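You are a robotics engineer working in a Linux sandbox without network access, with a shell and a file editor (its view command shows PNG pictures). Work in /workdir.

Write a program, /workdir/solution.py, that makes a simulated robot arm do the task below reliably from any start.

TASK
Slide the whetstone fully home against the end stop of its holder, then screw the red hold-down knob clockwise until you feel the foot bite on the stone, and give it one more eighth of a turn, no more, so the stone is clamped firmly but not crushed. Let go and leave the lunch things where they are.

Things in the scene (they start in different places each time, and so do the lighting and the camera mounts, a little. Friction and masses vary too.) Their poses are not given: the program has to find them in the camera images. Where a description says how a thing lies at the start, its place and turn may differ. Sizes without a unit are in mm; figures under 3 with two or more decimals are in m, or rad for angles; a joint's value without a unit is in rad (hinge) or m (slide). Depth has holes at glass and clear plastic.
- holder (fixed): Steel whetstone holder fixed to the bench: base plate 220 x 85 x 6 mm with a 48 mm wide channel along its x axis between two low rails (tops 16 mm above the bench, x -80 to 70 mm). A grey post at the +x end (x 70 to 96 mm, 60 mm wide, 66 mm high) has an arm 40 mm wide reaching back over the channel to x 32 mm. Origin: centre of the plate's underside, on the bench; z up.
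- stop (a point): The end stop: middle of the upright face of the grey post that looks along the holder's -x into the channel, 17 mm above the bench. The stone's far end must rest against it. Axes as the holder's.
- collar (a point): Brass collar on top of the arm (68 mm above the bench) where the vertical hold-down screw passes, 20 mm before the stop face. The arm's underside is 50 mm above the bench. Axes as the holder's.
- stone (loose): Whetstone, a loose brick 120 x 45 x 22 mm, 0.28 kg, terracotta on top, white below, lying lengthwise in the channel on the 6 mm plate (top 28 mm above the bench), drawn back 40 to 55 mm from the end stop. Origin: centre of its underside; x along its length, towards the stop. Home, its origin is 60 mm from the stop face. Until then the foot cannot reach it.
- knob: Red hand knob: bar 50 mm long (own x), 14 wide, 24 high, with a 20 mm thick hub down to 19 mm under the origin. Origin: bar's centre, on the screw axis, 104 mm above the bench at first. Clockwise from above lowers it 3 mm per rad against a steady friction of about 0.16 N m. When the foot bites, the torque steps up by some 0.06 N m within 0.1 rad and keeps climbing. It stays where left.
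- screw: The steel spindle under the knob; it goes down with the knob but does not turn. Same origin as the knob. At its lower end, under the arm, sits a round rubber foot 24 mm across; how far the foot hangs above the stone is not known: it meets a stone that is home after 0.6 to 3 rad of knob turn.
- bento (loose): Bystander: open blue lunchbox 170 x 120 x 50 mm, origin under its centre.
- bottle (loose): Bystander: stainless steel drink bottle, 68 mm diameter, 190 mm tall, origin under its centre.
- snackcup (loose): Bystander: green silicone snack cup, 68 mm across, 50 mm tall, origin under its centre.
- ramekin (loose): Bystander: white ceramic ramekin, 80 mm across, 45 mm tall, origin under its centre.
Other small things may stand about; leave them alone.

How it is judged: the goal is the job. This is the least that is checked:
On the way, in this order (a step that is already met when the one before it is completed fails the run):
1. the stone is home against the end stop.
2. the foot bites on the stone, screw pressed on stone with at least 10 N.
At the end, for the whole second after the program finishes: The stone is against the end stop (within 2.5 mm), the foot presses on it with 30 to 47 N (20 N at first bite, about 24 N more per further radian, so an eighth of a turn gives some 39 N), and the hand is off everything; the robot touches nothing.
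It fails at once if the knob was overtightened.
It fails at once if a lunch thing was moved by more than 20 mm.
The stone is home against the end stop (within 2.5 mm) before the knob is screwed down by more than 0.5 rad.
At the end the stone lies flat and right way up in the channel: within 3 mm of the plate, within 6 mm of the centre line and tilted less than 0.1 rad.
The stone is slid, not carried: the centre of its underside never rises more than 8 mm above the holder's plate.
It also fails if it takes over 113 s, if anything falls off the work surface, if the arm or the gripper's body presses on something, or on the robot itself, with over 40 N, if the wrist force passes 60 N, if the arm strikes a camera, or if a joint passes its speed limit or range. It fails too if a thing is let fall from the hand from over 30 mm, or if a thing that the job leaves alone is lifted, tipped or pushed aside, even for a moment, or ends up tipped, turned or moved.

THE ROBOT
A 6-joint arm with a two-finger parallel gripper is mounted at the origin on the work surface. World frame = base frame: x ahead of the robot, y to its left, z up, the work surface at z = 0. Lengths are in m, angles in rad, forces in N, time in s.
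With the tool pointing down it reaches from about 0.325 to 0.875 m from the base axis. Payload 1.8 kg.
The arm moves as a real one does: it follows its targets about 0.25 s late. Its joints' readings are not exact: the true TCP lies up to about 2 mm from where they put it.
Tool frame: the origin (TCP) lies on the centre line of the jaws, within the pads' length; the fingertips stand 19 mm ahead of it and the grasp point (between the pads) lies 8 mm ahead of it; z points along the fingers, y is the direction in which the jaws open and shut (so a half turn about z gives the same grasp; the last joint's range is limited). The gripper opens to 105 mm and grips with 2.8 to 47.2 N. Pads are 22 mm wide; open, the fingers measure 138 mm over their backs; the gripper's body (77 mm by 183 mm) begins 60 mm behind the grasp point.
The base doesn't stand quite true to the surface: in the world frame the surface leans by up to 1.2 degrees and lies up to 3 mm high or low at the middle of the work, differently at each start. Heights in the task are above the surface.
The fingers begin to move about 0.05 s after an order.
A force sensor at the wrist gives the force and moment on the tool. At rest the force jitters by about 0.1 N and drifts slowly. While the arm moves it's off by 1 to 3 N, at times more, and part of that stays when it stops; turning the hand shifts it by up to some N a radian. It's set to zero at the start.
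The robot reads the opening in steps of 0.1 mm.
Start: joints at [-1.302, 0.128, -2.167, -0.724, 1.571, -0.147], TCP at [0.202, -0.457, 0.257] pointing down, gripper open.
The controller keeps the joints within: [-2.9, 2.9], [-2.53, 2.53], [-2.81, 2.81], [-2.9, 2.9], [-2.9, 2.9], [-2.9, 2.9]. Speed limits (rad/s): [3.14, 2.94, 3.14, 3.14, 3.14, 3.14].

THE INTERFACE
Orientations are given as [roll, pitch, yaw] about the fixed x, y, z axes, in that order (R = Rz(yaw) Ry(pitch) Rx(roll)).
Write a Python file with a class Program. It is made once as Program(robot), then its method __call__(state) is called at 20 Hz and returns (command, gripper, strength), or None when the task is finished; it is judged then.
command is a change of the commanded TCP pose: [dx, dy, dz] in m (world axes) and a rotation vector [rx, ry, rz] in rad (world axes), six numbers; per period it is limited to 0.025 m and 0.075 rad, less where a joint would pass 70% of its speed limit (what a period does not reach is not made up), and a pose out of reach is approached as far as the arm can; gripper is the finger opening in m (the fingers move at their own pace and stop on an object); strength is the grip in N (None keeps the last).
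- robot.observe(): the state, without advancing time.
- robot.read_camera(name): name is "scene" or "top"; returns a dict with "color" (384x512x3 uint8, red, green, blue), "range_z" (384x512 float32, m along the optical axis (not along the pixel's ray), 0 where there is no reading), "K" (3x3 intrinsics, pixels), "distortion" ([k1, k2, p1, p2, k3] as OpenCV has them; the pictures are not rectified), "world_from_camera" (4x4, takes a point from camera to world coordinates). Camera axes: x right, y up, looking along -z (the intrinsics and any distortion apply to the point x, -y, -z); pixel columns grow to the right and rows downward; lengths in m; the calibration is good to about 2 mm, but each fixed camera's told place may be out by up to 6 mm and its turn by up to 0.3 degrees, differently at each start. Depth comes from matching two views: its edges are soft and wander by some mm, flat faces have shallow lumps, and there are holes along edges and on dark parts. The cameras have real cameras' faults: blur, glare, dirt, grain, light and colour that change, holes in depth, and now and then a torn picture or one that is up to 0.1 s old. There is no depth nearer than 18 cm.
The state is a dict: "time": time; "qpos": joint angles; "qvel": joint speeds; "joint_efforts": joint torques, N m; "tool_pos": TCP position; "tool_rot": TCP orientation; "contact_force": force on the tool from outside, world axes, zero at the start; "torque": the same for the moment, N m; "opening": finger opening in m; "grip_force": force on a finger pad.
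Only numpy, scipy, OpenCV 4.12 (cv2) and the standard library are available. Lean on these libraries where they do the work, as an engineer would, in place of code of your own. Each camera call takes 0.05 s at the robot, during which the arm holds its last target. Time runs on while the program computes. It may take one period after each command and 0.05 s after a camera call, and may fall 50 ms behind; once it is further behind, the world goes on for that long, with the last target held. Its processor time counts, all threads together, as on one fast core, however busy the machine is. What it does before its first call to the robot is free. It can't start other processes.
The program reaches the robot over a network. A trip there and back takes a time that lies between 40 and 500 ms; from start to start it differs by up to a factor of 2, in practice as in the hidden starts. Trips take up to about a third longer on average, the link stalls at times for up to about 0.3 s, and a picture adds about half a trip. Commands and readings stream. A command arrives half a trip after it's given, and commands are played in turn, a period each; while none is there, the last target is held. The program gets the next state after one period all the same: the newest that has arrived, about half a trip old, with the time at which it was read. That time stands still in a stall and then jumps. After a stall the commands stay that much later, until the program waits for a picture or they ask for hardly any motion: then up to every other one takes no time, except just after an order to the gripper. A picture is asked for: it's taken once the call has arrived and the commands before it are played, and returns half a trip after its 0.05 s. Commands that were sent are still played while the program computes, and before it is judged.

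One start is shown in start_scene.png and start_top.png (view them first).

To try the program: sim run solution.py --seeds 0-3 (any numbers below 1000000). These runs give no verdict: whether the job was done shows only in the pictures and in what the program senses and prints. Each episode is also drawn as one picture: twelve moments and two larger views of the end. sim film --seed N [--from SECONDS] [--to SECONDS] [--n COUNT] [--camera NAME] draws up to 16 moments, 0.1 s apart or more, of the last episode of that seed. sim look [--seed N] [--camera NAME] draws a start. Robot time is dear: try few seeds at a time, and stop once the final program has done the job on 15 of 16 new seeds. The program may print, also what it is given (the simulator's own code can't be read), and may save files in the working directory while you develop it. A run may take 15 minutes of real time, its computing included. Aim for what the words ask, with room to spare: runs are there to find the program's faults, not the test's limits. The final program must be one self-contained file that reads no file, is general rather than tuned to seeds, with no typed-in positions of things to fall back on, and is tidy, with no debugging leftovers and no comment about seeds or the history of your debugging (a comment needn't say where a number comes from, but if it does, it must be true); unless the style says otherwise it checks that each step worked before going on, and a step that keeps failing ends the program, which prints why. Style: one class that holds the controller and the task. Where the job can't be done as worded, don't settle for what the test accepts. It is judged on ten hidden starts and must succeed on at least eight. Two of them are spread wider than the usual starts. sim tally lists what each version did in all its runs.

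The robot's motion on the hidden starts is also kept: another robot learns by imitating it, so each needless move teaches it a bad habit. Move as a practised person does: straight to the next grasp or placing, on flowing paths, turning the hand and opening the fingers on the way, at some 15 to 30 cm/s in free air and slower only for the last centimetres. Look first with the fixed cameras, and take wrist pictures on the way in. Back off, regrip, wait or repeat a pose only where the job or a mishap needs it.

View /workdir/start_scene.png

View /workdir/start_top.png

```bash
cd /workdir; ls -la; sim --help; sim run --help; sim look --help; sim film --help; nproc; python3 -c "import matplotlib"
```

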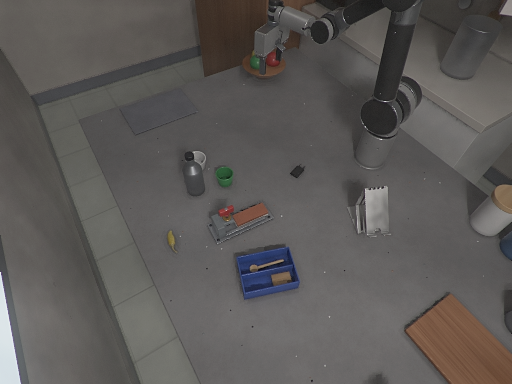

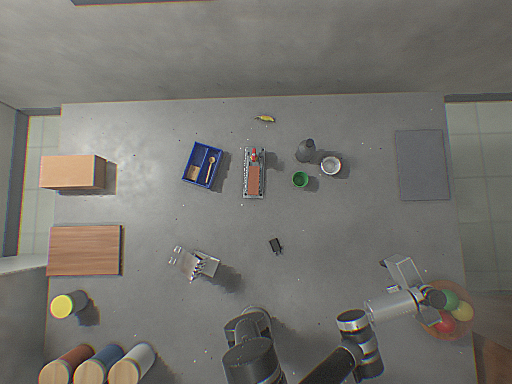

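```text
total 568
drwxr-xr-x  3 agent agent   4096 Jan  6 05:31 .
drwxr-xr-x 23 root  root    4096 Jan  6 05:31 ..
drwxr-xr-x  2 agent agent   4096 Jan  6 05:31 pics
-rw-r--r--  1 agent agent 231651 Jan  1  1970 start_scene.png
-rw-r--r--  1 agent agent 332173 Jan  1  1970 start_top.png
usage: sim [-h] {run,look,film,tally} ...

positional arguments:
  {run,look,film,tally}

options:
  -h, --help            show this help message and exit
usage: sim run [-h] [--seeds SEEDS] [--film] program

positional arguments:
  program

options:
  -h, --help     show this help message and exit
  --seeds SEEDS
  --film
usage: sim look [-h] [--seed SEED] [--camera CAMERA]

options:
  -h, --help       show this help message and exit
  --seed SEED
  --camera CAMERA
usage: sim film [-h] [--seed SEED] [--from START] [--to STOP] [--n N]
                [--camera CAMERA]

options:
  -h, --help       show this help message and exit
  --seed SEED
  --from START
  --to STOP
  --n N
  --camera CAMERA
4
Traceback (most recent call last):
  File "<string>", line 1, in <module>
    import matplotlib
ModuleNotFoundError: No module named 'matplotlib'
```

```bash
cd /workdir; mkdir -p data dev; cat > dev/grab.py <<'E'
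import numpy as np, pickle, time, os
class Program:
    def __init__(s, robot):
        s.r=robot
        d={'state':robot.observe(),'im':[]}
        for i in range(3):
            for n in ('top','scene'):
                d['im'].append((n,robot.read_camera(n)))
                print(n,robot.observe()['time'])
        k=len(os.listdir('/workdir/data'))
        pickle.dump(d,open('/workdir/data/g%d_%d.pkl'%(k,os.getpid()),'wb'))
        print(d['state'], 'file',k,os.getpid())
    def __call__(s,state): return None
E
sim run dev/grab.py --seeds 0-5; ls data pics; sim tally
```

```text
seed 0: ran (2.73 s)
  peaks (forces smoothed over 0.04 s; joint_speed as a share of its limit): {'wrist_N': 0.01, 'joint_speed': 0.0}
  printed:
    top 0.1833
    scene 0.4167
    top 0.6583
    scene 0.8917
    top 1.125
    scene 1.3667
    {'time': 0.0, 'qpos': array([-1.30171955,  0.12877938, -2.16785522, -0.72373164,  1.57080409,
           -0.14676019]), 'qvel': array([ 5.87609707e-04, -4.32602117e-04, -1.14559492e-03, -6.86437925e-04,
           -1.01103769e-03, -9.69357024e-05]), 'joint_efforts': array([-9.65405972e-02, -2.50198539e+01,  1.27726933e+01, -3.30336384e+00,
           -8.80797069e-03,  3.30671137e-03]), 'tool_pos': array([ 0.20182545, -0.45689464,  0.25661073]), 'tool_rot': array([-3.14127691e+00,  2.08285629e-03, -1.15495904e+00]), 'contact_force': array([0., 0., 0.]), 'torque': array([-3.43765761e-05, -4.83689408e-04,  2.92588753e-04]), 'grip_force': 0.0, 'opening': 0.10536000000000001} file 0 876
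seed 1: ran (3.39 s)
  peaks (forces smoothed over 0.04 s; joint_speed as a share of its limit): {'wrist_N': 0.01, 'joint_speed': 0.0}
  printed:
    top 0.2417
    scene 0.5917
    top 0.9417
    scene 1.2917
    top 1.6417
    scene 1.9917
    {'time': 0.0, 'qpos': array([-1.30170441,  0.12881184, -2.16788957, -0.72375953,  1.57080322,
           -0.14668588]), 'qvel': array([-0.0001176 ,  0.00032207, -0.00121775, -0.0004003 ,  0.0008755 ,
            0.00117932]), 'joint_efforts': array([ 2.65457628e-01, -2.52677755e+01,  1.92598627e+01, -3.29542015e+00,
            1.69678563e-02,  8.05708500e-03]), 'tool_pos': array([ 0.20182974, -0.4568827 ,  0.25658513]), 'tool_rot': array([-3.14127224e+00,  2.12150026e-03, -1.15501820e+00]), 'contact_force': array([0., 0., 0.]), 'torque': array([0.00560624, 0.00373727, 0.00211249]), 'grip_force': 0.0, 'opening': 0.10536000000000001} file 1 878
seed 2: ran (3.5 s)
  peaks (forces smoothed over 0.04 s; joint_speed as a share of its limit): {'wrist_N': 0.01, 'joint_speed': 0.0}
  printed:
    top 0.2583
    scene 0.6333
    top 1.0
    scene 1.3583
    top 1.7333
    scene 2.1
    {'time': 0.0, 'qpos': array([-1.3016505 ,  0.12880474, -2.16787735, -0.72373421,  1.57078349,
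           -0.14666301]), 'qvel': array([-0.00031944, -0.00047425,  0.0004033 ,  0.0004221 ,  0.00050469,
           -0.00075743]), 'joint_efforts': array([-1.80474643e-01, -2.49858504e+01,  1.27863266e+01, -3.30426437e+00,
           -1.20988126e-02, -6.42070083e-03]), 'tool_pos': array([ 0.20185066, -0.45687301,  0.25658891]), 'tool_rot': array([-3.14129092e+00,  2.13033068e-03, -1.15498715e+00]), 'contact_force': array([0., 0., 0.]), 'torque': array([-8.60620722e-05,  8.14463503e-04,  6.14181595e-04]), 'grip_force': 0.0, 'opening': 0.10536000000000001} file 3 880
seed 3: ran (3.13 s)
  peaks (forces smoothed over 0.04 s; joint_speed as a share of its limit): {'wrist_N': 0.01, 'joint_speed': 0.0}
  printed:
    top 0.225
    scene 0.525
    top 0.8333
    scene 1.1333
    top 1.4417
    scene 1.75
    {'time': 0.0, 'qpos': array([-1.30167256,  0.12881038, -2.16789703, -0.7237382 ,  1.57085884,
           -0.14670034]), 'qvel': array([-5.35575956e-04,  6.11731257e-04,  9.52072555e-05,  1.00812287e-03,
           -3.98572114e-04, -5.93044883e-04]), 'joint_efforts': array([-3.38506965e-01, -2.53844185e+01,  1.26735754e+01, -3.28423321e+00,
           -1.97859665e-02, -1.60934558e-03]), 'tool_pos': array([ 0.20185293, -0.45686637,  0.2565782 ]), 'tool_rot': array([-3.14121319e+00,  2.14040760e-03, -1.15497188e+00]), 'contact_force': array([0., 0., 0.]), 'torque': array([-0.00441348,  0.00069127,  0.00336451]), 'grip_force': 0.0, 'opening': 0.10536000000000001} file 2 881
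seed 4: ran (2.88 s)
  peaks (forces smoothed over 0.04 s; joint_speed as a share of its limit): {'wrist_N': 0.01, 'joint_speed': 0.0}
  printed:
    top 0.2
    scene 0.4667
    top 0.725
    scene 0.9917
    top 1.2583
    scene 1.5167
    {'time': 0.0, 'qpos': array([-1.30169623,  0.12881619, -2.16787712, -0.72371498,  1.57081043,
           -0.14670251]), 'qvel': array([-1.86872996e-04,  3.46444979e-04,  5.83461573e-04, -1.60074814e-04,
           -1.04114245e-04, -3.38644777e-05]), 'joint_efforts': array([ 2.17765657e-01, -1.66269808e+01,  1.26705383e+01, -3.29112816e+00,
           -3.09899902e-03, -4.64574608e-03]), 'tool_pos': array([ 0.20183384, -0.45687703,  0.25657944]), 'tool_rot': array([-3.14125975e+00,  2.15650072e-03, -1.15499337e+00]), 'contact_force': array([0., 0., 0.]), 'torque': array([ 0.00078292, -0.00146431,  0.00685227]), 'grip_force': 0.0, 'opening': 0.10536000000000001} file 4 2197
seed 5: ran (3.18 s)
  peaks (forces smoothed over 0.04 s; joint_speed as a share of its limit): {'wrist_N': 0.01, 'joint_speed': 0.0}
  printed:
    top 0.2333
    scene 0.55
    top 0.8583
    scene 1.175
    top 1.4917
    scene 1.8
    {'time': 0.0, 'qpos': array([-1.30167661,  0.12877142, -2.16789543, -0.72378014,  1.57082388,
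           -0.14673802]), 'qvel': array([ 0.00039051,  0.00126928, -0.00029915, -0.0009999 ,  0.00031273,
           -0.00010779]), 'joint_efforts': array([-1.58966357e-01, -2.48722730e+01,  1.28131943e+01, -3.30078187e+00,
           -1.93639206e-02,  3.81609116e-03]), 'tool_pos': array([ 0.20184703, -0.45687841,  0.25660669]), 'tool_rot': array([-3.14125975e+00,  2.06388572e-03, -1.15493827e+00]), 'contact_force': array([0., 0., 0.]), 'torque': array([-0.00659457, -0.00231938, -0.00056261]), 'grip_force': 0.0, 'opening': 0.10536000000000001} file 5 2200
6 run
data:
g0_876.pkl
g1_878.pkl
g2_881.pkl
g3_880.pkl
g4_2197.pkl
g5_2200.pkl

pics:
version 1, dev/grab.py: 6 runs, on seeds 0-5; peak wrist force 0 N, highest fall 0 mm, largest shift of a thing to be left alone 0 mm
The program as it stands hasn't run.
```

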